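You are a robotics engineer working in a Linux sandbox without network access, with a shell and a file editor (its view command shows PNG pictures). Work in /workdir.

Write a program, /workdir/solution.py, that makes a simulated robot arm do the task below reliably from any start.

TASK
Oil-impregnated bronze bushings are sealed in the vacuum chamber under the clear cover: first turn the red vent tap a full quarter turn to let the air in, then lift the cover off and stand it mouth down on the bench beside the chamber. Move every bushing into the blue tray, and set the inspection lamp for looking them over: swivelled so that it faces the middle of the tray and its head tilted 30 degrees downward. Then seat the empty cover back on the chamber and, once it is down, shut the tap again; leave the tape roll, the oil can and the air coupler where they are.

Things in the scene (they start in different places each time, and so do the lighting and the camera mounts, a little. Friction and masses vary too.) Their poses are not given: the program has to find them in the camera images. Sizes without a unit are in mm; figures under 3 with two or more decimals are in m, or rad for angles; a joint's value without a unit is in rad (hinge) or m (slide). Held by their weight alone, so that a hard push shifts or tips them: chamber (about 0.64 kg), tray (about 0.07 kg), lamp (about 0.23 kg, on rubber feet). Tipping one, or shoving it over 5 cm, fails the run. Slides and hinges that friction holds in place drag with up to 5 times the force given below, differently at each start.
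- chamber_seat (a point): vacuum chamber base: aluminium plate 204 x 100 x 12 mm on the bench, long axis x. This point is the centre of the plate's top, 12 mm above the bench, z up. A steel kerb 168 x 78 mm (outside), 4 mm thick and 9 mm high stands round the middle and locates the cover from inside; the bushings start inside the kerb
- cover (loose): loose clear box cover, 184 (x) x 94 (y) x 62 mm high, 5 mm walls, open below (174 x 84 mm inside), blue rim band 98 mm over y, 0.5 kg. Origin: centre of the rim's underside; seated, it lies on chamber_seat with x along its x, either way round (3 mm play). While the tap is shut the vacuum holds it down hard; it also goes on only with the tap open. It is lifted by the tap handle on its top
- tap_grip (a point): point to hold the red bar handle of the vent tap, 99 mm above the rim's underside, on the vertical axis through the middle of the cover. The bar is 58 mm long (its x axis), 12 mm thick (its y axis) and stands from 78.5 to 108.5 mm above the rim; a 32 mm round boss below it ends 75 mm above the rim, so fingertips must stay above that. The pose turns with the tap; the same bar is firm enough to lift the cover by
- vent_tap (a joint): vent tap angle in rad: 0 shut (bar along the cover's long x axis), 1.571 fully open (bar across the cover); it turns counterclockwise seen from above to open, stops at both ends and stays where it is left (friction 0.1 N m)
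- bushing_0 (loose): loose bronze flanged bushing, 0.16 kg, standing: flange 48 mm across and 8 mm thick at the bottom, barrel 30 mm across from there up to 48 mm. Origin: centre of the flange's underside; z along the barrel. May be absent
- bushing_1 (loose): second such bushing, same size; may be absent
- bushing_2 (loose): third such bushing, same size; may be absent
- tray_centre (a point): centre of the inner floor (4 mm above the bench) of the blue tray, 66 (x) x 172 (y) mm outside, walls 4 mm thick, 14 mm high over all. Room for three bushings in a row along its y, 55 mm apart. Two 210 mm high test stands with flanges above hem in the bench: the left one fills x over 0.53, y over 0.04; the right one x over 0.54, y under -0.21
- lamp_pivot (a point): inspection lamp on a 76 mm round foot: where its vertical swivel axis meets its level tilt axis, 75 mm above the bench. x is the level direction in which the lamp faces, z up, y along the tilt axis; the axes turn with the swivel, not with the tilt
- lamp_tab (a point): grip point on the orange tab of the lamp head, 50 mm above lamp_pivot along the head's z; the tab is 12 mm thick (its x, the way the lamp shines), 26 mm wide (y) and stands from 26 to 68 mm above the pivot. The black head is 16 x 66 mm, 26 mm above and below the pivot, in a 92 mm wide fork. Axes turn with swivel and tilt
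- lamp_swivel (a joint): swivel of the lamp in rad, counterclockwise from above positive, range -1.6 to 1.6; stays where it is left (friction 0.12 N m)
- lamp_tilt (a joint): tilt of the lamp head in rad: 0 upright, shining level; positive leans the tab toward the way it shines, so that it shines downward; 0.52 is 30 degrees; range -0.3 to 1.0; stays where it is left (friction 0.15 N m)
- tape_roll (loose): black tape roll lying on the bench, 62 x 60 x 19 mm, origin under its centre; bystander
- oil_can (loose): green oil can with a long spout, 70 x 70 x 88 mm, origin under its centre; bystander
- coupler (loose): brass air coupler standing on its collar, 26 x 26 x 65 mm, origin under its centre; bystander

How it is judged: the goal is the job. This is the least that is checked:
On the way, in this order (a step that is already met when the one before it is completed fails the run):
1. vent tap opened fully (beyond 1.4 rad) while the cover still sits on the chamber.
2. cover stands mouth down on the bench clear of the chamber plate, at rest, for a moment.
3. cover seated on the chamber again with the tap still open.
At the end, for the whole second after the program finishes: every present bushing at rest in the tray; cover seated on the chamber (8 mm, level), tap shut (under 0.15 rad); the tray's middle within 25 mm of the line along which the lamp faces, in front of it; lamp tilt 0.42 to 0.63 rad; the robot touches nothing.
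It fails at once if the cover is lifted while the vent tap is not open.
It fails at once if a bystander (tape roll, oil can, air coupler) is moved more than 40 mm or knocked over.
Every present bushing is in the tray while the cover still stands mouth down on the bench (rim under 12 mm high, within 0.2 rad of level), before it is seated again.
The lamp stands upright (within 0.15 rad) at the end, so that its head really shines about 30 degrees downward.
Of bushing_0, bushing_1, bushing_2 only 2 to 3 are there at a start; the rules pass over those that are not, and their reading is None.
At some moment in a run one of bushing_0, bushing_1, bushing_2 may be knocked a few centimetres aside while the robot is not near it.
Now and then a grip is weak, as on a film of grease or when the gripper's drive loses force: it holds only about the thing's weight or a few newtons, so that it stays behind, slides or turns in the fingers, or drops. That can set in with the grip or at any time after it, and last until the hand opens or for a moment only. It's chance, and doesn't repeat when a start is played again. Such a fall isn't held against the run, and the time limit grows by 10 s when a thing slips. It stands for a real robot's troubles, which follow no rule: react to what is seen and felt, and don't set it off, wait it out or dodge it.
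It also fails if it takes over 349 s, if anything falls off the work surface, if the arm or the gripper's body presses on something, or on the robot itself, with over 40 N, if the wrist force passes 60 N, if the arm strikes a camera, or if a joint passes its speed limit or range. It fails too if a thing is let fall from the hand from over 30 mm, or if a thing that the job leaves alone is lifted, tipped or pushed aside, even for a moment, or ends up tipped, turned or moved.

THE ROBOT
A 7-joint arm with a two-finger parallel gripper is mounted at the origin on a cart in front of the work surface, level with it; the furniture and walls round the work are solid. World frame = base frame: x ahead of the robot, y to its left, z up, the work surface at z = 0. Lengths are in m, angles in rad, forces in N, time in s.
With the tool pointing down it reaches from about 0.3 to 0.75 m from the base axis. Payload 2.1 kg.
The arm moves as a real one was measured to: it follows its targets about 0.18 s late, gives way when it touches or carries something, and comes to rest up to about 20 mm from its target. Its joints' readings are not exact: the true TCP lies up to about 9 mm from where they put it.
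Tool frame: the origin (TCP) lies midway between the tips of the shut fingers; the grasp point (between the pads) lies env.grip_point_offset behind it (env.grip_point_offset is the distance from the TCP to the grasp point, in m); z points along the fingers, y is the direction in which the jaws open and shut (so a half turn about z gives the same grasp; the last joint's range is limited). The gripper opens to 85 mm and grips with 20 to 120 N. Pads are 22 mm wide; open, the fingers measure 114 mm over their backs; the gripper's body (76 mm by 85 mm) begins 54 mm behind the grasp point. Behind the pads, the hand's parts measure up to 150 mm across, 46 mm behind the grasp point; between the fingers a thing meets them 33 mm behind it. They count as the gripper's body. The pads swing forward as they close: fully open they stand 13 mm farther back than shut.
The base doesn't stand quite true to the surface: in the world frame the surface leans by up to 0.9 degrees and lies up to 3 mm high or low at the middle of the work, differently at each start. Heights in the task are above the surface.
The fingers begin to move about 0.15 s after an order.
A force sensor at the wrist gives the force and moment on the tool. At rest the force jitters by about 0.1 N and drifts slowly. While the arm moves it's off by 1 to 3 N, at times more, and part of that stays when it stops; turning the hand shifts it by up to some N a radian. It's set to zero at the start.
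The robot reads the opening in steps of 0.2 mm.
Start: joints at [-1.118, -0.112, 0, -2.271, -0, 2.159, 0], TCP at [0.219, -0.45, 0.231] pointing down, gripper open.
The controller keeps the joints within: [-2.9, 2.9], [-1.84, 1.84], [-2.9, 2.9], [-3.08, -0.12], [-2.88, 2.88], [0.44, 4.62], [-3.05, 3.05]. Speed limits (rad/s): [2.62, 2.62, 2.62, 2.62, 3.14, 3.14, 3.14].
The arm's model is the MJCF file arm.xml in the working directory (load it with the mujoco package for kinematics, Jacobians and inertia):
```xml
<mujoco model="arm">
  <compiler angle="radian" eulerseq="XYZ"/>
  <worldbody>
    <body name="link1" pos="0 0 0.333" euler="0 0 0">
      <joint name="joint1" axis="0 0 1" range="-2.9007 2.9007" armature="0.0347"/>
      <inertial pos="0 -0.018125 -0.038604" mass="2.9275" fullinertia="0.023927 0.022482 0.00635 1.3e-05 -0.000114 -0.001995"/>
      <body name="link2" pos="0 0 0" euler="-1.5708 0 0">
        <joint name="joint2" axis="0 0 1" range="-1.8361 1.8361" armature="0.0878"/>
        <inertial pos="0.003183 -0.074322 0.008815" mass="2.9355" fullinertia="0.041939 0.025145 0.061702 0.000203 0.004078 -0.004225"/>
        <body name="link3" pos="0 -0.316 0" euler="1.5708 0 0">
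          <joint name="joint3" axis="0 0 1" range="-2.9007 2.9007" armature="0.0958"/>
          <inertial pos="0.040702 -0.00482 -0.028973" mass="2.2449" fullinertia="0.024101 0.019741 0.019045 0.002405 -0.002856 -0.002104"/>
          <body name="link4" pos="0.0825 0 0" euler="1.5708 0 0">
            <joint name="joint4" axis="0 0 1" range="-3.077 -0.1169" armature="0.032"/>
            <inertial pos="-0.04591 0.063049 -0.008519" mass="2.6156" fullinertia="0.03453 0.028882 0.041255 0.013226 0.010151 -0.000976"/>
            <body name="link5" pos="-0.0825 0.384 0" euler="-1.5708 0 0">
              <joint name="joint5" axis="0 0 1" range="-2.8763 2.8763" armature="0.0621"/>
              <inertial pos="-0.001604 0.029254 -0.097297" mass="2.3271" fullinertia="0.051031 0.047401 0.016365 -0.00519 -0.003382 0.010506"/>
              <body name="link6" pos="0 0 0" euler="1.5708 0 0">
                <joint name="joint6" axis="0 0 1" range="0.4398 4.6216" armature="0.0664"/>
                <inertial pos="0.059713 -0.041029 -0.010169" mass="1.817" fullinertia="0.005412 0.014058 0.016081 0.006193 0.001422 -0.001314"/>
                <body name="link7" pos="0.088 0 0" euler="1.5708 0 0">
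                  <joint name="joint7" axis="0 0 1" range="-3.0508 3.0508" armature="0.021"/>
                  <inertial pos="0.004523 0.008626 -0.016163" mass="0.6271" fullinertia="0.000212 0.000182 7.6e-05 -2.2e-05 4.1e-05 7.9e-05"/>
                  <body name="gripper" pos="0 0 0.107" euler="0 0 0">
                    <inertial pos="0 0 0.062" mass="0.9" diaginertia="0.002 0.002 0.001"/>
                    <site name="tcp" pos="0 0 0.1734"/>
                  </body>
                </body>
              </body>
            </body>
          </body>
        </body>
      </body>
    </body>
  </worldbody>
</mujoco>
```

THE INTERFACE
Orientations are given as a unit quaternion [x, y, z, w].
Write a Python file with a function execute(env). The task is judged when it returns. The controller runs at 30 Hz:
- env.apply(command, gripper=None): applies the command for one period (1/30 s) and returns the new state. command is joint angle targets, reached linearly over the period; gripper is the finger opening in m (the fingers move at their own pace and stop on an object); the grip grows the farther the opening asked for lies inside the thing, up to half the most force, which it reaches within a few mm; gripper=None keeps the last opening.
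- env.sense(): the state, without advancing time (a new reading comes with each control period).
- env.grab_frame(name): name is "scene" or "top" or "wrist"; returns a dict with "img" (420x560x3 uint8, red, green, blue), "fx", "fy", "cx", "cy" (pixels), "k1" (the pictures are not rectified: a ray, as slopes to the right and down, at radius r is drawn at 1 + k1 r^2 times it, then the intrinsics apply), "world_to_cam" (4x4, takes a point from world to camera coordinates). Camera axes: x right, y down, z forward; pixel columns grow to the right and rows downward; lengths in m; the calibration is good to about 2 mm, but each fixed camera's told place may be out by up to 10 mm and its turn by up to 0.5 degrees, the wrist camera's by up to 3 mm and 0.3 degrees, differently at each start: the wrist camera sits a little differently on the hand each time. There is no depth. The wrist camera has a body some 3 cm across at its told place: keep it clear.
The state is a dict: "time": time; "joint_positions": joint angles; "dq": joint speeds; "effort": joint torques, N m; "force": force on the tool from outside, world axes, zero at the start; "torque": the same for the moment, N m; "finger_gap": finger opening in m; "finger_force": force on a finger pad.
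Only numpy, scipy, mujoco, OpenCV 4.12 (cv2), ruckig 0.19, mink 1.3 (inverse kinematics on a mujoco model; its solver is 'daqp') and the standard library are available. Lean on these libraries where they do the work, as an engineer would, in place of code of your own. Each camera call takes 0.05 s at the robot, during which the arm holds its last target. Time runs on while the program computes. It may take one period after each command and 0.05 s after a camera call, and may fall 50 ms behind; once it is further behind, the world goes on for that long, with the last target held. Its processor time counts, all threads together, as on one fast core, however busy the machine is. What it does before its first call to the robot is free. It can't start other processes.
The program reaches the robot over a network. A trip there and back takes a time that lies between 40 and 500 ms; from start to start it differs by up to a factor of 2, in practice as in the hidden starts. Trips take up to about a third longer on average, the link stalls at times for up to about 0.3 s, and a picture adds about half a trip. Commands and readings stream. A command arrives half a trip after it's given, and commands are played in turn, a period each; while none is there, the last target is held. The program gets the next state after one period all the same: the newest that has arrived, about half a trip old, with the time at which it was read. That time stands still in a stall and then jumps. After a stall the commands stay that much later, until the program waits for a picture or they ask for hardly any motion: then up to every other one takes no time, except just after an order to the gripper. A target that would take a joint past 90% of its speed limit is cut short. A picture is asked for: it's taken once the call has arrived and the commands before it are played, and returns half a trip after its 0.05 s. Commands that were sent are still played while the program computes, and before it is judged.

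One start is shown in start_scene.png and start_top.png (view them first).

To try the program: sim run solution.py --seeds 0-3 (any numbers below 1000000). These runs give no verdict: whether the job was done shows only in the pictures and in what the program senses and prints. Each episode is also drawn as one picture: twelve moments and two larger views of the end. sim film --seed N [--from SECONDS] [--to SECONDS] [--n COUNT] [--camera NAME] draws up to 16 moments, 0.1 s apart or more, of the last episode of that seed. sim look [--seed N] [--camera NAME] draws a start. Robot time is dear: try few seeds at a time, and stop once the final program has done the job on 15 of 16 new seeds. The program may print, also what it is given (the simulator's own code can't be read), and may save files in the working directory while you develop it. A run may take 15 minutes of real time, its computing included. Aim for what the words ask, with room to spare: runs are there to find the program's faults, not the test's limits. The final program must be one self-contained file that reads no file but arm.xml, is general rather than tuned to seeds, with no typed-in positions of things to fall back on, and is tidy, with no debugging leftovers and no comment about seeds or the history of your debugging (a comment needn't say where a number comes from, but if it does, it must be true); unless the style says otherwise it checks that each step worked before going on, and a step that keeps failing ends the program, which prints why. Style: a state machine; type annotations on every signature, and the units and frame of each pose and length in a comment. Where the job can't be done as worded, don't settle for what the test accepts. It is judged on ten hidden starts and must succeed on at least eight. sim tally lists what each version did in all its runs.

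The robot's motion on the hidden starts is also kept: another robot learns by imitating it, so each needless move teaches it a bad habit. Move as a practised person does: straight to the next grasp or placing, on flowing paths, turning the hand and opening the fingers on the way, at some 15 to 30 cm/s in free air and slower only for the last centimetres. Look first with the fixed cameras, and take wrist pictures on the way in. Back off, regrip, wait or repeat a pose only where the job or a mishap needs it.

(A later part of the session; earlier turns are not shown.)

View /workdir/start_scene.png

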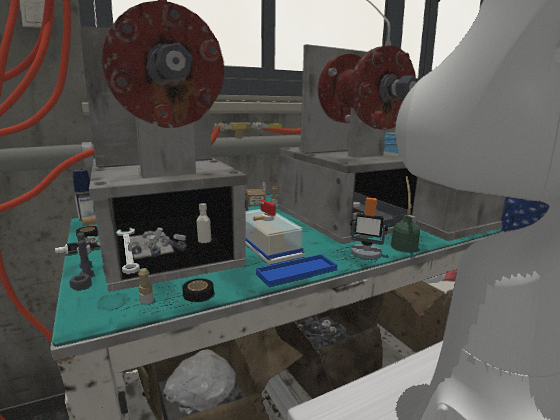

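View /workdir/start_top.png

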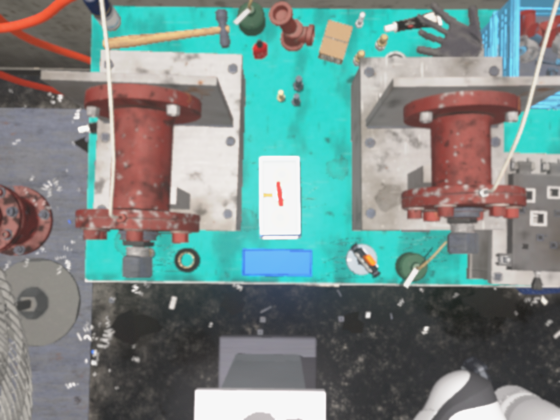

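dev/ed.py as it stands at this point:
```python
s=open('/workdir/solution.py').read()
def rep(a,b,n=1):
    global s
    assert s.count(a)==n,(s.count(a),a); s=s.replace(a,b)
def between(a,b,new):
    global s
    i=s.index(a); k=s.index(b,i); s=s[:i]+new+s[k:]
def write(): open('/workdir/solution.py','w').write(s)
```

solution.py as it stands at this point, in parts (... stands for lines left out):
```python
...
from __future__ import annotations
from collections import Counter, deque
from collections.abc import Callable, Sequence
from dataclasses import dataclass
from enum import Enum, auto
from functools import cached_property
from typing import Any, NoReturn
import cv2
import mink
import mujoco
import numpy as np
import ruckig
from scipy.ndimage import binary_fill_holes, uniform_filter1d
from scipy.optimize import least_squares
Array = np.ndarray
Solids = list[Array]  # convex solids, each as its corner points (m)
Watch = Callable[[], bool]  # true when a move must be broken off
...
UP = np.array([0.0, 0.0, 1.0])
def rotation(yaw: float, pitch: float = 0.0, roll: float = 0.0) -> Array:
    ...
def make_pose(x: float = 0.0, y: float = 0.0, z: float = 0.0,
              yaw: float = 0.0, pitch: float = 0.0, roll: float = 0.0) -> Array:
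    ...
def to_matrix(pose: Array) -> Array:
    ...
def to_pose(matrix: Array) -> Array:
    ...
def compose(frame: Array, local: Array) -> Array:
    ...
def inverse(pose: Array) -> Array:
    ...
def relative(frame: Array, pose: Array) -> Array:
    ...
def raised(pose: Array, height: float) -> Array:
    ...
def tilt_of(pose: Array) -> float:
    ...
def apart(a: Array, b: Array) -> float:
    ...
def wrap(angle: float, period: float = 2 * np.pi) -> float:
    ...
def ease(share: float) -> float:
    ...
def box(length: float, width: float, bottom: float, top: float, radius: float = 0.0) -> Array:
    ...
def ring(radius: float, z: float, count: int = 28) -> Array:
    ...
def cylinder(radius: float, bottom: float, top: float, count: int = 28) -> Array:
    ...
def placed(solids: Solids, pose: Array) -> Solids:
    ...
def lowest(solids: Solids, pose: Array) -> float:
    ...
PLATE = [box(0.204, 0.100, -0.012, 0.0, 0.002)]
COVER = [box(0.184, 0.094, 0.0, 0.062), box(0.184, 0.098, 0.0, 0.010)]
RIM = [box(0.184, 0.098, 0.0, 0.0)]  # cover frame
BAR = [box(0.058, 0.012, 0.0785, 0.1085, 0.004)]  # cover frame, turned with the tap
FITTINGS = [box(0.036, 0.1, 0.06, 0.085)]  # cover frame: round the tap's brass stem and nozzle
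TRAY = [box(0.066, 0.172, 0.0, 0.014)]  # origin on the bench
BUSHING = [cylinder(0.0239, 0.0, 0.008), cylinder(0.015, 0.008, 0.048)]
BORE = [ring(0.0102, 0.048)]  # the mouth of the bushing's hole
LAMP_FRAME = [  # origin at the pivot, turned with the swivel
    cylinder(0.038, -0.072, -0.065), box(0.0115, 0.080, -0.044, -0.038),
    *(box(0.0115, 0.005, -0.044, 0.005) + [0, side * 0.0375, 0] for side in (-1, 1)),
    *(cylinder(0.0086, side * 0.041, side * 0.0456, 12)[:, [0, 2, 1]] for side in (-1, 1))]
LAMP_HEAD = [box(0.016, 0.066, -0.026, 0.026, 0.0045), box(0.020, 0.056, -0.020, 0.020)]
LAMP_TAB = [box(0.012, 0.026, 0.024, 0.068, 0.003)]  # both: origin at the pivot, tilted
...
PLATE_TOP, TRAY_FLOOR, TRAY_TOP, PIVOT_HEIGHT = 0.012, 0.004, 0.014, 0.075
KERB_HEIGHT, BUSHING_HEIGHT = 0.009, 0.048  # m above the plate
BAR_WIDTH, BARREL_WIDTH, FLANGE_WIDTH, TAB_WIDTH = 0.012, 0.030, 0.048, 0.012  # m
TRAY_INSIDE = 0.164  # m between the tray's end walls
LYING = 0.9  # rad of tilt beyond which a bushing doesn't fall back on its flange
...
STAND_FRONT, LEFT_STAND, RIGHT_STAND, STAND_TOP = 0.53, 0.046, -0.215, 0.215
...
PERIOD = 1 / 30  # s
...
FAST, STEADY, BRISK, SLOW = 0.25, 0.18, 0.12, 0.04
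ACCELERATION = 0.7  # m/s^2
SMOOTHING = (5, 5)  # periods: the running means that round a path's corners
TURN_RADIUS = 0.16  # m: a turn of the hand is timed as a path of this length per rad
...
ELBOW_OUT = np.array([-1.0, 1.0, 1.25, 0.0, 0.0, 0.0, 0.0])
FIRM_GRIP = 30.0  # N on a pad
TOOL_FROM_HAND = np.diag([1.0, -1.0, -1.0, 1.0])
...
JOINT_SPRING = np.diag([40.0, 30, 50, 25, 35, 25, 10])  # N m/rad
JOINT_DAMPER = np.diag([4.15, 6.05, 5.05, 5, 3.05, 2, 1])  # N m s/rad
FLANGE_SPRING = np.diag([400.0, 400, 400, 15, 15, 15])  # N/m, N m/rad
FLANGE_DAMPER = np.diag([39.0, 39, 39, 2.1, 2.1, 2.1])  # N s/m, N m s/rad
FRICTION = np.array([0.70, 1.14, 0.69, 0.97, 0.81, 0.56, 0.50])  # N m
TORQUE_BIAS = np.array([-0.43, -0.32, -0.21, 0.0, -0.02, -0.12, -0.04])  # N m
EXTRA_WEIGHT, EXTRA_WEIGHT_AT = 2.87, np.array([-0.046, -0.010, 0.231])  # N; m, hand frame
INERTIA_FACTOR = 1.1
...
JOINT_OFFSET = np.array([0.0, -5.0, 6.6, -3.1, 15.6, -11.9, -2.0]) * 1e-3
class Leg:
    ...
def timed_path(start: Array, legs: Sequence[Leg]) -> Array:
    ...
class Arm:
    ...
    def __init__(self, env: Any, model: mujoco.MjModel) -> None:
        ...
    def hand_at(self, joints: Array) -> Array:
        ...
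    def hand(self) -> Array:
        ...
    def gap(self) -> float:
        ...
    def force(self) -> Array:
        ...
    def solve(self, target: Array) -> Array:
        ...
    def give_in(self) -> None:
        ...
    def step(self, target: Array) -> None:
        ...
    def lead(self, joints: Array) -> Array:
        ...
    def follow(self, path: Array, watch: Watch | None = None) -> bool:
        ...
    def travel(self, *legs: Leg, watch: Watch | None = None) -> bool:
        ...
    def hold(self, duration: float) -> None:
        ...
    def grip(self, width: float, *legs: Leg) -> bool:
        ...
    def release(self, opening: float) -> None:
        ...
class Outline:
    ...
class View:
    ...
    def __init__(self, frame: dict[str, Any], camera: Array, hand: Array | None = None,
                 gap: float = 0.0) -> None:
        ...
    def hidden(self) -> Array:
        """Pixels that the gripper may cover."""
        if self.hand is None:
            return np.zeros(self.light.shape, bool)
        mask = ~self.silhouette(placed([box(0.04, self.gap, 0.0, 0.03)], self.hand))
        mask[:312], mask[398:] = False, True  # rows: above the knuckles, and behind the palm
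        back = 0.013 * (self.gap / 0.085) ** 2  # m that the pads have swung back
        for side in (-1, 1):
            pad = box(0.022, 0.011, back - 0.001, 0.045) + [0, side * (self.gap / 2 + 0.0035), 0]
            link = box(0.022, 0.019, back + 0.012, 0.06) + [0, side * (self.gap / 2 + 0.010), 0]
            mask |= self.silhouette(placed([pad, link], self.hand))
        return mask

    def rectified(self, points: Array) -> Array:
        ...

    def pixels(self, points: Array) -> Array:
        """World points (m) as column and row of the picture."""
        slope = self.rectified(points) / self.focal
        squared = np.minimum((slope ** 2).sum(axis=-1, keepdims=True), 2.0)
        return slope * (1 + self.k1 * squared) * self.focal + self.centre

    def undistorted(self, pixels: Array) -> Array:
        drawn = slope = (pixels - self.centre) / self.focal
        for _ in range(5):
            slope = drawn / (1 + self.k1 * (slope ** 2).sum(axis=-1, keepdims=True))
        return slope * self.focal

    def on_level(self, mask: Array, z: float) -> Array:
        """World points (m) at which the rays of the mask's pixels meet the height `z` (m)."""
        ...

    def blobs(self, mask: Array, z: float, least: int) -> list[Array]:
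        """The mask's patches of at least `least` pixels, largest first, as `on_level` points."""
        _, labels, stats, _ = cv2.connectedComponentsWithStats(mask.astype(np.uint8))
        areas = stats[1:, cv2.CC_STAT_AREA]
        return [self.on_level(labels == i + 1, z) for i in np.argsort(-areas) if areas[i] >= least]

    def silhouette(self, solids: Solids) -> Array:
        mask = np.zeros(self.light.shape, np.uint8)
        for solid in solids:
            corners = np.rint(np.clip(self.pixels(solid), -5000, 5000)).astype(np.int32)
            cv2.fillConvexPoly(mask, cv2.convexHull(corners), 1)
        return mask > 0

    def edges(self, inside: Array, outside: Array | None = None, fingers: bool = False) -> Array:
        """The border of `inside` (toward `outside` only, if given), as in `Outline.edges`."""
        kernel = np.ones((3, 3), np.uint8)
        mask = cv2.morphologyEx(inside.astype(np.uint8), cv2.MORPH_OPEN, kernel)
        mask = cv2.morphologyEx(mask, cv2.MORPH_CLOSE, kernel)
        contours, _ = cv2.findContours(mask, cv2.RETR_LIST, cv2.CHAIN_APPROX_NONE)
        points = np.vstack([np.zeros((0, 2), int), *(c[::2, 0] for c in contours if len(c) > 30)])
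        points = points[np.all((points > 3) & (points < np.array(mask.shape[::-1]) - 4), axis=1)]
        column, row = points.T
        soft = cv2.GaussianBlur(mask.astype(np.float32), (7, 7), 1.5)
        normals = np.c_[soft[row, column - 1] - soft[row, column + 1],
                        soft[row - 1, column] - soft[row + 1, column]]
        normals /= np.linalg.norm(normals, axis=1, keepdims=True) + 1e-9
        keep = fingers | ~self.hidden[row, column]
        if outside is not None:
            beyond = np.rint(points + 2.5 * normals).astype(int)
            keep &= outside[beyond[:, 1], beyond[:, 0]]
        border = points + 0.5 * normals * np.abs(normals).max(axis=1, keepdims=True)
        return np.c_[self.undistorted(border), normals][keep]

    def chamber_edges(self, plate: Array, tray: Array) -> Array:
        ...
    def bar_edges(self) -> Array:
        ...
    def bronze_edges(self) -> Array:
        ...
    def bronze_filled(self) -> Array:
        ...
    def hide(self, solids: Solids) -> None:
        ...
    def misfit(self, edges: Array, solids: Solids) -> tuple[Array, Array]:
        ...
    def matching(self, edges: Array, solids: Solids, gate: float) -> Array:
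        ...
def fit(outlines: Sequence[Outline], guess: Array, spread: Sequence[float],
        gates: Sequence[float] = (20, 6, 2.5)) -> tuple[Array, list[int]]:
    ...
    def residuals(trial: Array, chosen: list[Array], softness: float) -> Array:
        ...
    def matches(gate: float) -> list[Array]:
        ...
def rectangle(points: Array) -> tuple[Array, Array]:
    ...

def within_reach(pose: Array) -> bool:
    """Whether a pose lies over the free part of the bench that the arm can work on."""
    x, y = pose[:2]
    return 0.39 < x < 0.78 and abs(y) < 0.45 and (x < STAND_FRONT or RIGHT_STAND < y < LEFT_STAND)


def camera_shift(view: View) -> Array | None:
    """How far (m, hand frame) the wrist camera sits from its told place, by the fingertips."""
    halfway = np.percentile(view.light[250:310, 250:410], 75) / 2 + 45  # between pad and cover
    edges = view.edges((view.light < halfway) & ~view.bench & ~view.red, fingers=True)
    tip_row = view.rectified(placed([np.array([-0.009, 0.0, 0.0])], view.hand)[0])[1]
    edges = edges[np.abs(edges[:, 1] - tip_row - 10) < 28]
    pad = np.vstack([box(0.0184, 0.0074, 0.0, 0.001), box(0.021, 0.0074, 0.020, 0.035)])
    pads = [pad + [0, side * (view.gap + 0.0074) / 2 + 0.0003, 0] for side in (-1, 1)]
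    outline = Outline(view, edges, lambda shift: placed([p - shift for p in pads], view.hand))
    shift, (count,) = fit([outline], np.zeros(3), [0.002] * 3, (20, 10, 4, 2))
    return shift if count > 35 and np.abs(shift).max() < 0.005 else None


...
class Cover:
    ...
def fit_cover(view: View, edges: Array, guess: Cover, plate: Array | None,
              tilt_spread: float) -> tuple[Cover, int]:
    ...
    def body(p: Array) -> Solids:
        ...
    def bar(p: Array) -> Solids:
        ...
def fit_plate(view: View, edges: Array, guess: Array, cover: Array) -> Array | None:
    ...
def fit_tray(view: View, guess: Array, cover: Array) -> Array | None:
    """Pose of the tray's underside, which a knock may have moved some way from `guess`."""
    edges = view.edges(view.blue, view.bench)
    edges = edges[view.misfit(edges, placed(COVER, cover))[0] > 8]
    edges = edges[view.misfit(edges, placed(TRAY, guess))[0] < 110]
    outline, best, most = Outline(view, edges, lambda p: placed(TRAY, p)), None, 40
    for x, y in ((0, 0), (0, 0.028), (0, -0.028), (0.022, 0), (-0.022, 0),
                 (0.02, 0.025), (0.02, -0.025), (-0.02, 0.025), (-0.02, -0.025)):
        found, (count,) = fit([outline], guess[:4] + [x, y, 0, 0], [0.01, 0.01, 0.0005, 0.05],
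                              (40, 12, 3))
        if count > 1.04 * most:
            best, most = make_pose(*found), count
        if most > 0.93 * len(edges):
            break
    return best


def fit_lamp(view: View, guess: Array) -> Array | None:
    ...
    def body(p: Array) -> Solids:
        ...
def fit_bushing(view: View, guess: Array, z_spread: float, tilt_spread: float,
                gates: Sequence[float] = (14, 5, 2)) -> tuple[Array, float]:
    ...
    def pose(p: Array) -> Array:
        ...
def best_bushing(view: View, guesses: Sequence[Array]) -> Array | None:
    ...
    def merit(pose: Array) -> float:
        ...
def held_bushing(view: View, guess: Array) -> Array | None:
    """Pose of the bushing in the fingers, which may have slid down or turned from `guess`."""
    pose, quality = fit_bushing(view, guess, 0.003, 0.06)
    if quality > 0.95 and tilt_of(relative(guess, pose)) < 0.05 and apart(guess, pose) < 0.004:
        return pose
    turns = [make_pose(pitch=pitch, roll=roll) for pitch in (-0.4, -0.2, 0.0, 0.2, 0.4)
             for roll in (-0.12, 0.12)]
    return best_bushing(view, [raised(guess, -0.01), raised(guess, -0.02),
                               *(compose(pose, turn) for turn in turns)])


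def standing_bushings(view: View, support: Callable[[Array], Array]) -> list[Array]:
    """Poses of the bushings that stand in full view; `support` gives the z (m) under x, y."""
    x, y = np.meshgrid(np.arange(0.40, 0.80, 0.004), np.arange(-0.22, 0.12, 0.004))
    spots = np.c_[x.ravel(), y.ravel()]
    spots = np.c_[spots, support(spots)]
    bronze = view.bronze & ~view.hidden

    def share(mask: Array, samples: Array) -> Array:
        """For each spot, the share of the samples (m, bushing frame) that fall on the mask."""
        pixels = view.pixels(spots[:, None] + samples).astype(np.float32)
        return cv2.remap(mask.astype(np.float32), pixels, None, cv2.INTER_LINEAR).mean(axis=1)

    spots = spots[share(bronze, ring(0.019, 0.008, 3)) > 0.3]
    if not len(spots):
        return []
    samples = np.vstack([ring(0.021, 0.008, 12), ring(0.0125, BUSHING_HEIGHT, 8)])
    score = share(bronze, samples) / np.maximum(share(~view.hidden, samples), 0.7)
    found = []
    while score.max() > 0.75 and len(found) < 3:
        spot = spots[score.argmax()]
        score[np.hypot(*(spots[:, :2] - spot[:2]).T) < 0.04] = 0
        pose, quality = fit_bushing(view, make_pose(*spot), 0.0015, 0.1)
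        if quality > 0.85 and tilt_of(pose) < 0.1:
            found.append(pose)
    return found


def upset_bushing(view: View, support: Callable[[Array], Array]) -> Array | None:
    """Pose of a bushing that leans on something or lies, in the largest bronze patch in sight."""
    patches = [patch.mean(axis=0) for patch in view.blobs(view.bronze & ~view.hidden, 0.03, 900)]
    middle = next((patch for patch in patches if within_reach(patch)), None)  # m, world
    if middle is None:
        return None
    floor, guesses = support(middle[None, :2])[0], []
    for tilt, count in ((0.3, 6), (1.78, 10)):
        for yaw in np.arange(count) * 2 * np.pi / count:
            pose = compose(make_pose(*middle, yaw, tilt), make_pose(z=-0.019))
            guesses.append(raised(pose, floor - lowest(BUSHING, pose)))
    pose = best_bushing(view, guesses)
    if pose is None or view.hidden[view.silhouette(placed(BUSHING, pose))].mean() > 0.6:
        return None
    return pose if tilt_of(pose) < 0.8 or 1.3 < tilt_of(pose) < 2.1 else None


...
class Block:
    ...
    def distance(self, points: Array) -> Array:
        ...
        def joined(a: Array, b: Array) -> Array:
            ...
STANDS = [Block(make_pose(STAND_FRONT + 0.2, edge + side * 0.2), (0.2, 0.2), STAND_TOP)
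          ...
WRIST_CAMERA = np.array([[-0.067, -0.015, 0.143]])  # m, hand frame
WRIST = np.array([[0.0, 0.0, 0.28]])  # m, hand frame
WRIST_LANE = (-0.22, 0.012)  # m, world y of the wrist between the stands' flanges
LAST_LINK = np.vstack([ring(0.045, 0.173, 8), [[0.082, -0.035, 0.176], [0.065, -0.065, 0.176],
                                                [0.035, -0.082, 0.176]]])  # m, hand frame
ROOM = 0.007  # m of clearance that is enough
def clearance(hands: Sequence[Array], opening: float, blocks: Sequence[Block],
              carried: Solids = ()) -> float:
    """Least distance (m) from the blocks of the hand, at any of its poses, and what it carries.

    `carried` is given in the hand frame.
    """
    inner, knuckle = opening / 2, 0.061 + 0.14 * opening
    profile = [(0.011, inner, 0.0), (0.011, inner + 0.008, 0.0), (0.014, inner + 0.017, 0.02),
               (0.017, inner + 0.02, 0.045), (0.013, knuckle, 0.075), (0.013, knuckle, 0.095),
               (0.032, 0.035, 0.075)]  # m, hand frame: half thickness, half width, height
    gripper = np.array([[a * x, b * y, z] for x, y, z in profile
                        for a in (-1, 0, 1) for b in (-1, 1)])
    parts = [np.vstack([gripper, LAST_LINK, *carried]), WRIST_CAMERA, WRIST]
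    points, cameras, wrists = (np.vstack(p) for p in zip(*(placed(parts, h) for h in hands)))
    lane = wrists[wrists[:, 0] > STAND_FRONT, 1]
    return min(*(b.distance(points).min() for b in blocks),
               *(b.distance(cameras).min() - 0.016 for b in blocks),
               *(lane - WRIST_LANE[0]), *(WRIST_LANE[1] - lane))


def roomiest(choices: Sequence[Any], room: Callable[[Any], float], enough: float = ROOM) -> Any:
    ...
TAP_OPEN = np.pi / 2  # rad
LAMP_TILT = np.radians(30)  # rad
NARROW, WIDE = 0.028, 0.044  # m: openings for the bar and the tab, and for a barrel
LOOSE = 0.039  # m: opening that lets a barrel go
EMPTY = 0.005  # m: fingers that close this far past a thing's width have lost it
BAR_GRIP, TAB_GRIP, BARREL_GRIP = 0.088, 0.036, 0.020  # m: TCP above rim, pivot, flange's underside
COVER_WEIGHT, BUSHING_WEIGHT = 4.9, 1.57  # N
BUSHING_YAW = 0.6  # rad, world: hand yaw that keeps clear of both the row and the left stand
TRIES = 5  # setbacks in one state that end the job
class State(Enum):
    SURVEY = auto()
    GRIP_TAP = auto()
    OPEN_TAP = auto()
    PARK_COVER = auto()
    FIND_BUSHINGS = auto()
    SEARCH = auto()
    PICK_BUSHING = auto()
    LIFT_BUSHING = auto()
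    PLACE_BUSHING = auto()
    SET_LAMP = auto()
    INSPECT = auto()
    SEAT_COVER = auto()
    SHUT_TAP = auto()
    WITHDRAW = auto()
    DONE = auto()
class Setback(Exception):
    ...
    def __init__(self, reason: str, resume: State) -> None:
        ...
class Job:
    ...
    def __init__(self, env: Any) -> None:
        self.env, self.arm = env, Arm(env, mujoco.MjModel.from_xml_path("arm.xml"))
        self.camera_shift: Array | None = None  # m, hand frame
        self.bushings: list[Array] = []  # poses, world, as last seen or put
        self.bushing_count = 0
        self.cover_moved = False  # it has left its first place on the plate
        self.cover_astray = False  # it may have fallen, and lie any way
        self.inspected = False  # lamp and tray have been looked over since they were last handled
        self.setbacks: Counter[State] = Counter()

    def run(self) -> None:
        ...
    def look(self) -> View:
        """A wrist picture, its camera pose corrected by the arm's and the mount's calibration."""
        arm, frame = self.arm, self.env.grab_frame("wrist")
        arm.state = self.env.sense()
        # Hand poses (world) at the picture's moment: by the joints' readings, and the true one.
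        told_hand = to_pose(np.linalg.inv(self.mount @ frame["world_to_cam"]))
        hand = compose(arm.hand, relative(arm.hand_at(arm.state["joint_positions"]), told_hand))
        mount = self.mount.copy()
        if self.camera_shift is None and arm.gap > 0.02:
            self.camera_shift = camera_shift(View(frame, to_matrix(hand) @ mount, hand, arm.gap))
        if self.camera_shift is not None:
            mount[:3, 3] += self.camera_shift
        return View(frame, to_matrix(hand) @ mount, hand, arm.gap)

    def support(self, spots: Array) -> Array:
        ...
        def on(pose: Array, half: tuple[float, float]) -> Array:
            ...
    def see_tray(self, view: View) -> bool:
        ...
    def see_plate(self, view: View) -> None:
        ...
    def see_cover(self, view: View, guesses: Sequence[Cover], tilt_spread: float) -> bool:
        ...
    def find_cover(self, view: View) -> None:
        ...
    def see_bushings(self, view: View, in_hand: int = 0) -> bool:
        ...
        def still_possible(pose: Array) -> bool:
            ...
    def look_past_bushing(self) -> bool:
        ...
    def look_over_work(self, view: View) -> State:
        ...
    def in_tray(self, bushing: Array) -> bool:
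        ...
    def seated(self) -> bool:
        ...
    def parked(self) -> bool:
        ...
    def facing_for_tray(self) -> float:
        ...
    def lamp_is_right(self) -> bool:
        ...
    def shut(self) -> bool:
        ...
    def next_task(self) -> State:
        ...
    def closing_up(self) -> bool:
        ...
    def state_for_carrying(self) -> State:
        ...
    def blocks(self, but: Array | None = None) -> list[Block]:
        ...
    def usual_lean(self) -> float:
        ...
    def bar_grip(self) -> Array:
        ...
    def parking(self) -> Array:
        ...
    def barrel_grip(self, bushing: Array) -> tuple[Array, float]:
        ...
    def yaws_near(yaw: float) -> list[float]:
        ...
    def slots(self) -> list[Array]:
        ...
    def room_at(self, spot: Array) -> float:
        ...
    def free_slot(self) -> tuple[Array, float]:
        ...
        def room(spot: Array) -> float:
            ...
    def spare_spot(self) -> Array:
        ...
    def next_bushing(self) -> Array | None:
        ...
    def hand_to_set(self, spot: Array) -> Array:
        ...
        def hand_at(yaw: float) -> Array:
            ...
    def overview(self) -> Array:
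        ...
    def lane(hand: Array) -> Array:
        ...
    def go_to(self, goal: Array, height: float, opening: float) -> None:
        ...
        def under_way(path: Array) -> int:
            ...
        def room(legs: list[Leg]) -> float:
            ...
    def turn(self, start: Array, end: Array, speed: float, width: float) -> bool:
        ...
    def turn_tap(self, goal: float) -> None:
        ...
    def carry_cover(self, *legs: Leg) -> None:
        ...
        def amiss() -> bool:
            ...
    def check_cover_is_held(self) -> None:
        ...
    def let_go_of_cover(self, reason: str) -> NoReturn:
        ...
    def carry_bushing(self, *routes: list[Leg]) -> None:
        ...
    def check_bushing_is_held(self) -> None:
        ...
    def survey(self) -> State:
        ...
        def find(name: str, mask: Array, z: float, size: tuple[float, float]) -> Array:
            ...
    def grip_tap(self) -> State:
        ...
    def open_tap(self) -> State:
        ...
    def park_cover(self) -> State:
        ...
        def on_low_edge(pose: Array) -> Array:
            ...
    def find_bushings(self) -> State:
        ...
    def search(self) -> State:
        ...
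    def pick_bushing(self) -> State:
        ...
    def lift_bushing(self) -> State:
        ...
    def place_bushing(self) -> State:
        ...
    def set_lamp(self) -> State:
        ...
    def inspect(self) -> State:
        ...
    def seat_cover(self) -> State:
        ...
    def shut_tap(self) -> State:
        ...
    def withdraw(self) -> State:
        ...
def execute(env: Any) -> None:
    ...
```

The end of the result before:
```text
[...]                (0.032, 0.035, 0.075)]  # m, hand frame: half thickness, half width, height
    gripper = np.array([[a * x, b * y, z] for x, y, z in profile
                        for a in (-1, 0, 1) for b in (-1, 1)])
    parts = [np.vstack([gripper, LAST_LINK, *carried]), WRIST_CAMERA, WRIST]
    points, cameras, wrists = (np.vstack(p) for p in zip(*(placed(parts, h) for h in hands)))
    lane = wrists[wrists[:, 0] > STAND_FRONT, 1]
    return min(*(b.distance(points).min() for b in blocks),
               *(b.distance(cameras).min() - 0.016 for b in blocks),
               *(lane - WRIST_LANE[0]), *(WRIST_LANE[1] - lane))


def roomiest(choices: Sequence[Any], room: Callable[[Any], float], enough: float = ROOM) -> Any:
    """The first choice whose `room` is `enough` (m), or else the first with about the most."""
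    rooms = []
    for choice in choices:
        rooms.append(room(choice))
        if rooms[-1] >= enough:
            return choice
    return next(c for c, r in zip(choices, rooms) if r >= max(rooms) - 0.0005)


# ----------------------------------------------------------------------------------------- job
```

```bash
cd /workdir/dev; cat > edit19.py <<'E'
from ed import *
rep('''def camera_shift(view: View) -> Array | None:
    """How far (m, hand frame) the wrist camera sits from its told place, by the fingertips."""
''','''def camera_shift(view: View) -> Array:
    """How far (m, hand frame) the wrist camera sits from its told place.

    It is measured by where the fingertips show against the pale cover; zero if they don't show.
    """
''')
rep("np.abs(shift).max() < 0.005 else None","np.abs(shift).max() < 0.005 else np.zeros(3)")
rep('''        if self.camera_shift is None and arm.gap > 0.02:
''','''        if self.camera_shift is None:
''')
rep('''        if self.camera_shift is not None:
            mount[:3, 3] += self.camera_shift
''','''        mount[:3, 3] += self.camera_shift
''')
rep("None  # m, hand frame\n        self.bushings","None  # m, hand frame; from the first wrist picture\n        self.bushings")
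rep('''    return best_bushing(view, [raised(guess, -0.01), raised(guess, -0.02),
                               *(compose(pose, turn) for turn in turns)])
''','''    pose = best_bushing(view, [raised(guess, -0.01), raised(guess, -0.02),
                               *(compose(pose, turn) for turn in turns)])
    return pose if pose is not None and apart(guess, pose) < 0.02 else None
''')
rep("        for side in (-1, 1):\n            pad = box","        for side in (-1, 1):  # each finger's solids: m, hand frame\n            pad = box")
rep("/ 2 + 0.0003, 0] for side in (-1, 1)]\n","/ 2 + 0.0003, 0] for side in (-1, 1)]  # m, hand\n")
rep("(-0.02, 0.025), (-0.02, -0.025)):\n","(-0.02, 0.025), (-0.02, -0.025)):  # m, world\n")
rep("np.arange(-0.22, 0.12, 0.004))\n","np.arange(-0.22, 0.12, 0.004))  # m, world\n")
rep("    floor, guesses = support(middle[None, :2])[0], []\n    for tilt, count in ((0.3, 6), (1.78, 10)):\n","    floor, guesses = support(middle[None, :2])[0], []  # m, world z; world poses\n    for tilt, count in ((0.3, 6), (1.78, 10)):  # rad: leaning, lying\n")
rep("    x, y = pose[:2]\n","    x, y = pose[:2]  # m, world\n")
rep("    inner, knuckle = opening / 2, 0.061 + 0.14 * opening\n","    inner, knuckle = opening / 2, 0.061 + 0.14 * opening  # m, hand y\n")
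rep('''    def undistorted(self, pixels: Array) -> Array:
''','''    def undistorted(self, pixels: Array) -> Array:
        """Columns and rows of the picture as positions in an undistorted one (px from centre)."""
''')
rep('''    def silhouette(self, solids: Solids) -> Array:
''','''    def silhouette(self, solids: Solids) -> Array:
        """The pixels that world solids (m) cover."""
''')
rep('''        """The border of `inside` (toward `outside` only, if given), as in `Outline.edges`."""
''','''        """The border of `inside` (toward `outside` only, if given), as in `Outline.edges`.

        What runs along the gripper is left out unless `fingers` is set.
        """
''')
write()
E
python edit19.py; cd ..; awk 'length>100{print FILENAME":"FNR": "length}' solution.py; grep -n -i -E "seed|debug|todo" solution.py; sim run solution.py --seeds 100-103
```

```text
seed 100: ran (42.85 s, 0.26 s of it while the program computed)
  peaks (forces smoothed over 0.04 s; joint_speed as a share of its limit): {'wrist_N': 22.87, 'joint_speed': 0.53}
  printed:
    Done: 2 bushings in the tray, lamp set, chamber shut.
seed 101: ran (51.74 s, 0.53 s of it while the program computed)
  peaks (forces smoothed over 0.04 s; joint_speed as a share of its limit): {'wrist_N': 21.92, 'joint_speed': 0.53}
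  printed:
    Done: 3 bushings in the tray, lamp set, chamber shut.
seed 102: ran (42.43 s, 0.29 s of it while the program computed)
  peaks (forces smoothed over 0.04 s; joint_speed as a share of its limit): {'wrist_N': 22.15, 'joint_speed': 0.54}
  printed:
    Done: 2 bushings in the tray, lamp set, chamber shut.
seed 103: ran (53.94 s, 1.06 s of it while the program computed)
  peaks (forces smoothed over 0.04 s; joint_speed as a share of its limit): {'wrist_N': 22.33, 'joint_speed': 0.53}
  printed:
    Done: 3 bushings in the tray, lamp set, chamber shut.
seed 100 drawn, picture: /workdir/pics/film_56_100.png
seed 101 drawn, picture: /workdir/pics/film_56_101.png
seed 102 drawn, picture: /workdir/pics/film_56_102.png
seed 103 drawn, picture: /workdir/pics/film_56_103.png
4 run
```

View /workdir/pics/film_56_103.png

```bash
cd /workdir; sim tally; python -c "
import cv2; print(cv2.imread('pics/film_56_100.png').shape)"
```

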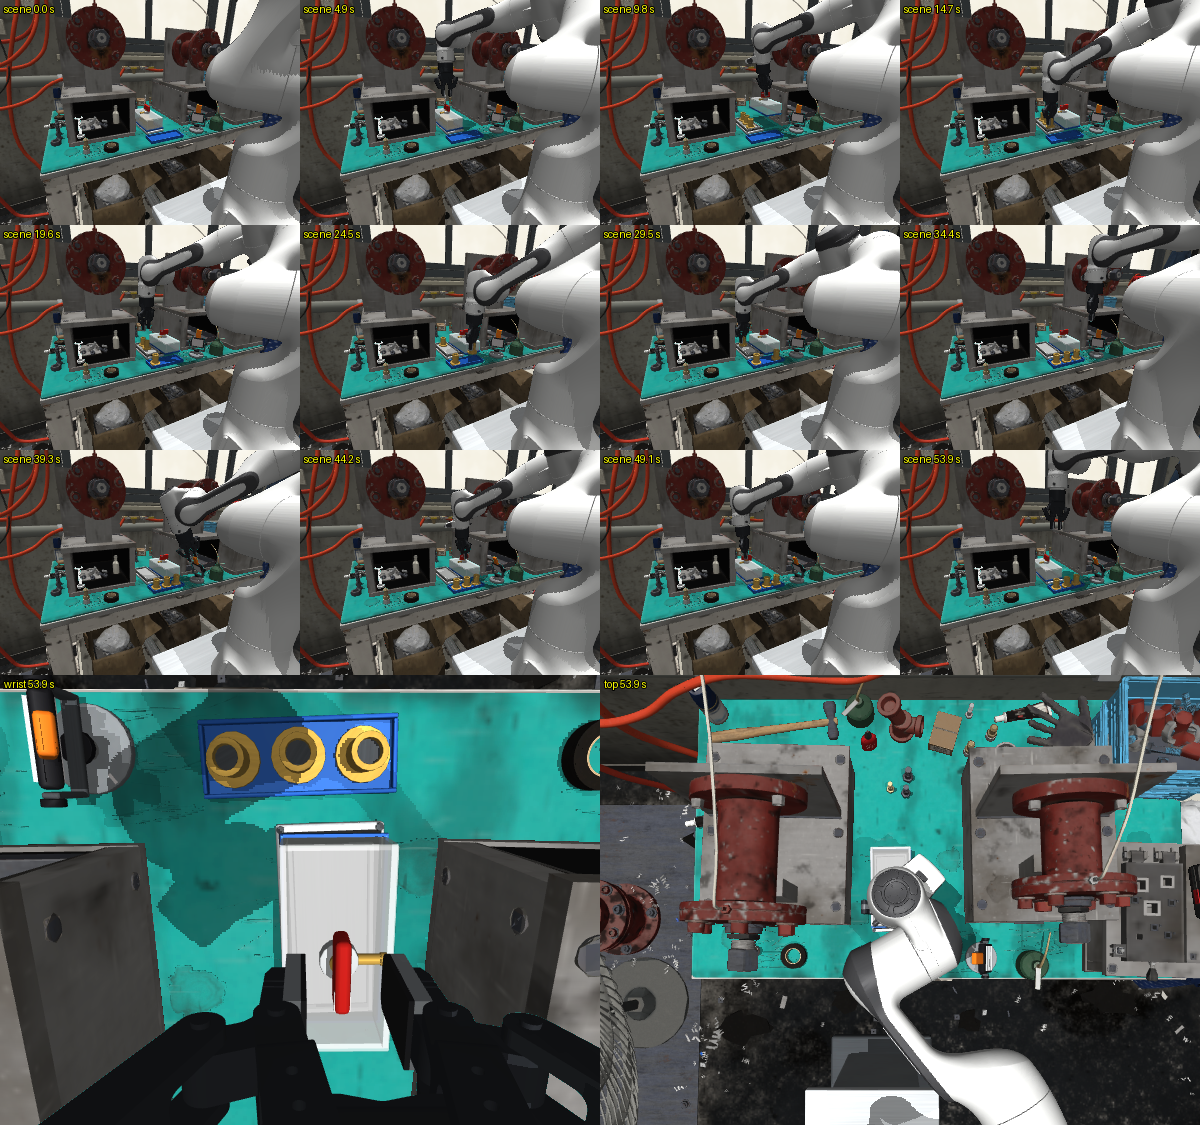

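```text
versions 1-7: 38 runs
version 8, dev/fault_9.py: 2 runs, on seeds 9; peak wrist force 22 N, highest fall 21 mm, largest shift of a thing to be left alone 0 mm
version 9, dev/fault_10.py: 1 runs, on seeds 10; peak wrist force 16 N, highest fall 700 mm, largest shift of a thing to be left alone 0 mm
version 10, dev/fault_11.py: 1 runs, on seeds 11; peak wrist force 22 N, highest fall 56 mm, largest shift of a thing to be left alone 0 mm
version 11, dev/fault_12.py: 1 runs, on seeds 12; peak wrist force 10 N, highest fall 17 mm, largest shift of a thing to be left alone 0 mm
version 12, dev/fault_10.py: 1 runs, on seeds 10; peak wrist force 21 N, highest fall 36 mm, largest shift of a thing to be left alone 0 mm
version 13, dev/wrap.py: 3 runs, on seeds 13-15; peak wrist force 22 N, highest fall 0 mm, largest shift of a thing to be left alone 0 mm
version 14, dev/fault_17.py: 1 runs, on seeds 17; peak wrist force 22 N, highest fall 1 mm, largest shift of a thing to be left alone 0 mm
version 15, dev/fault_16.py: 1 runs, on seeds 16; peak wrist force 23 N, highest fall 0 mm, largest shift of a thing to be left alone 0 mm
version 16, dev/fault_18.py: 1 runs, on seeds 18; peak wrist force 21 N, highest fall 15 mm, largest shift of a thing to be left alone 0 mm
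version 17, dev/fault_15.py: 1 runs, on seeds 15; peak wrist force 22 N, highest fall 0 mm, largest shift of a thing to be left alone 0 mm
version 18, dev/fault_18.py: 1 runs, on seeds 18; peak wrist force 21 N, highest fall 2 mm, largest shift of a thing to be left alone 0 mm
version 19, solution.py as it stands: 4 runs, on seeds 100-103; peak wrist force 23 N, highest fall 1 mm, largest shift of a thing to be left alone 0 mm
(1125, 1200, 3)
```

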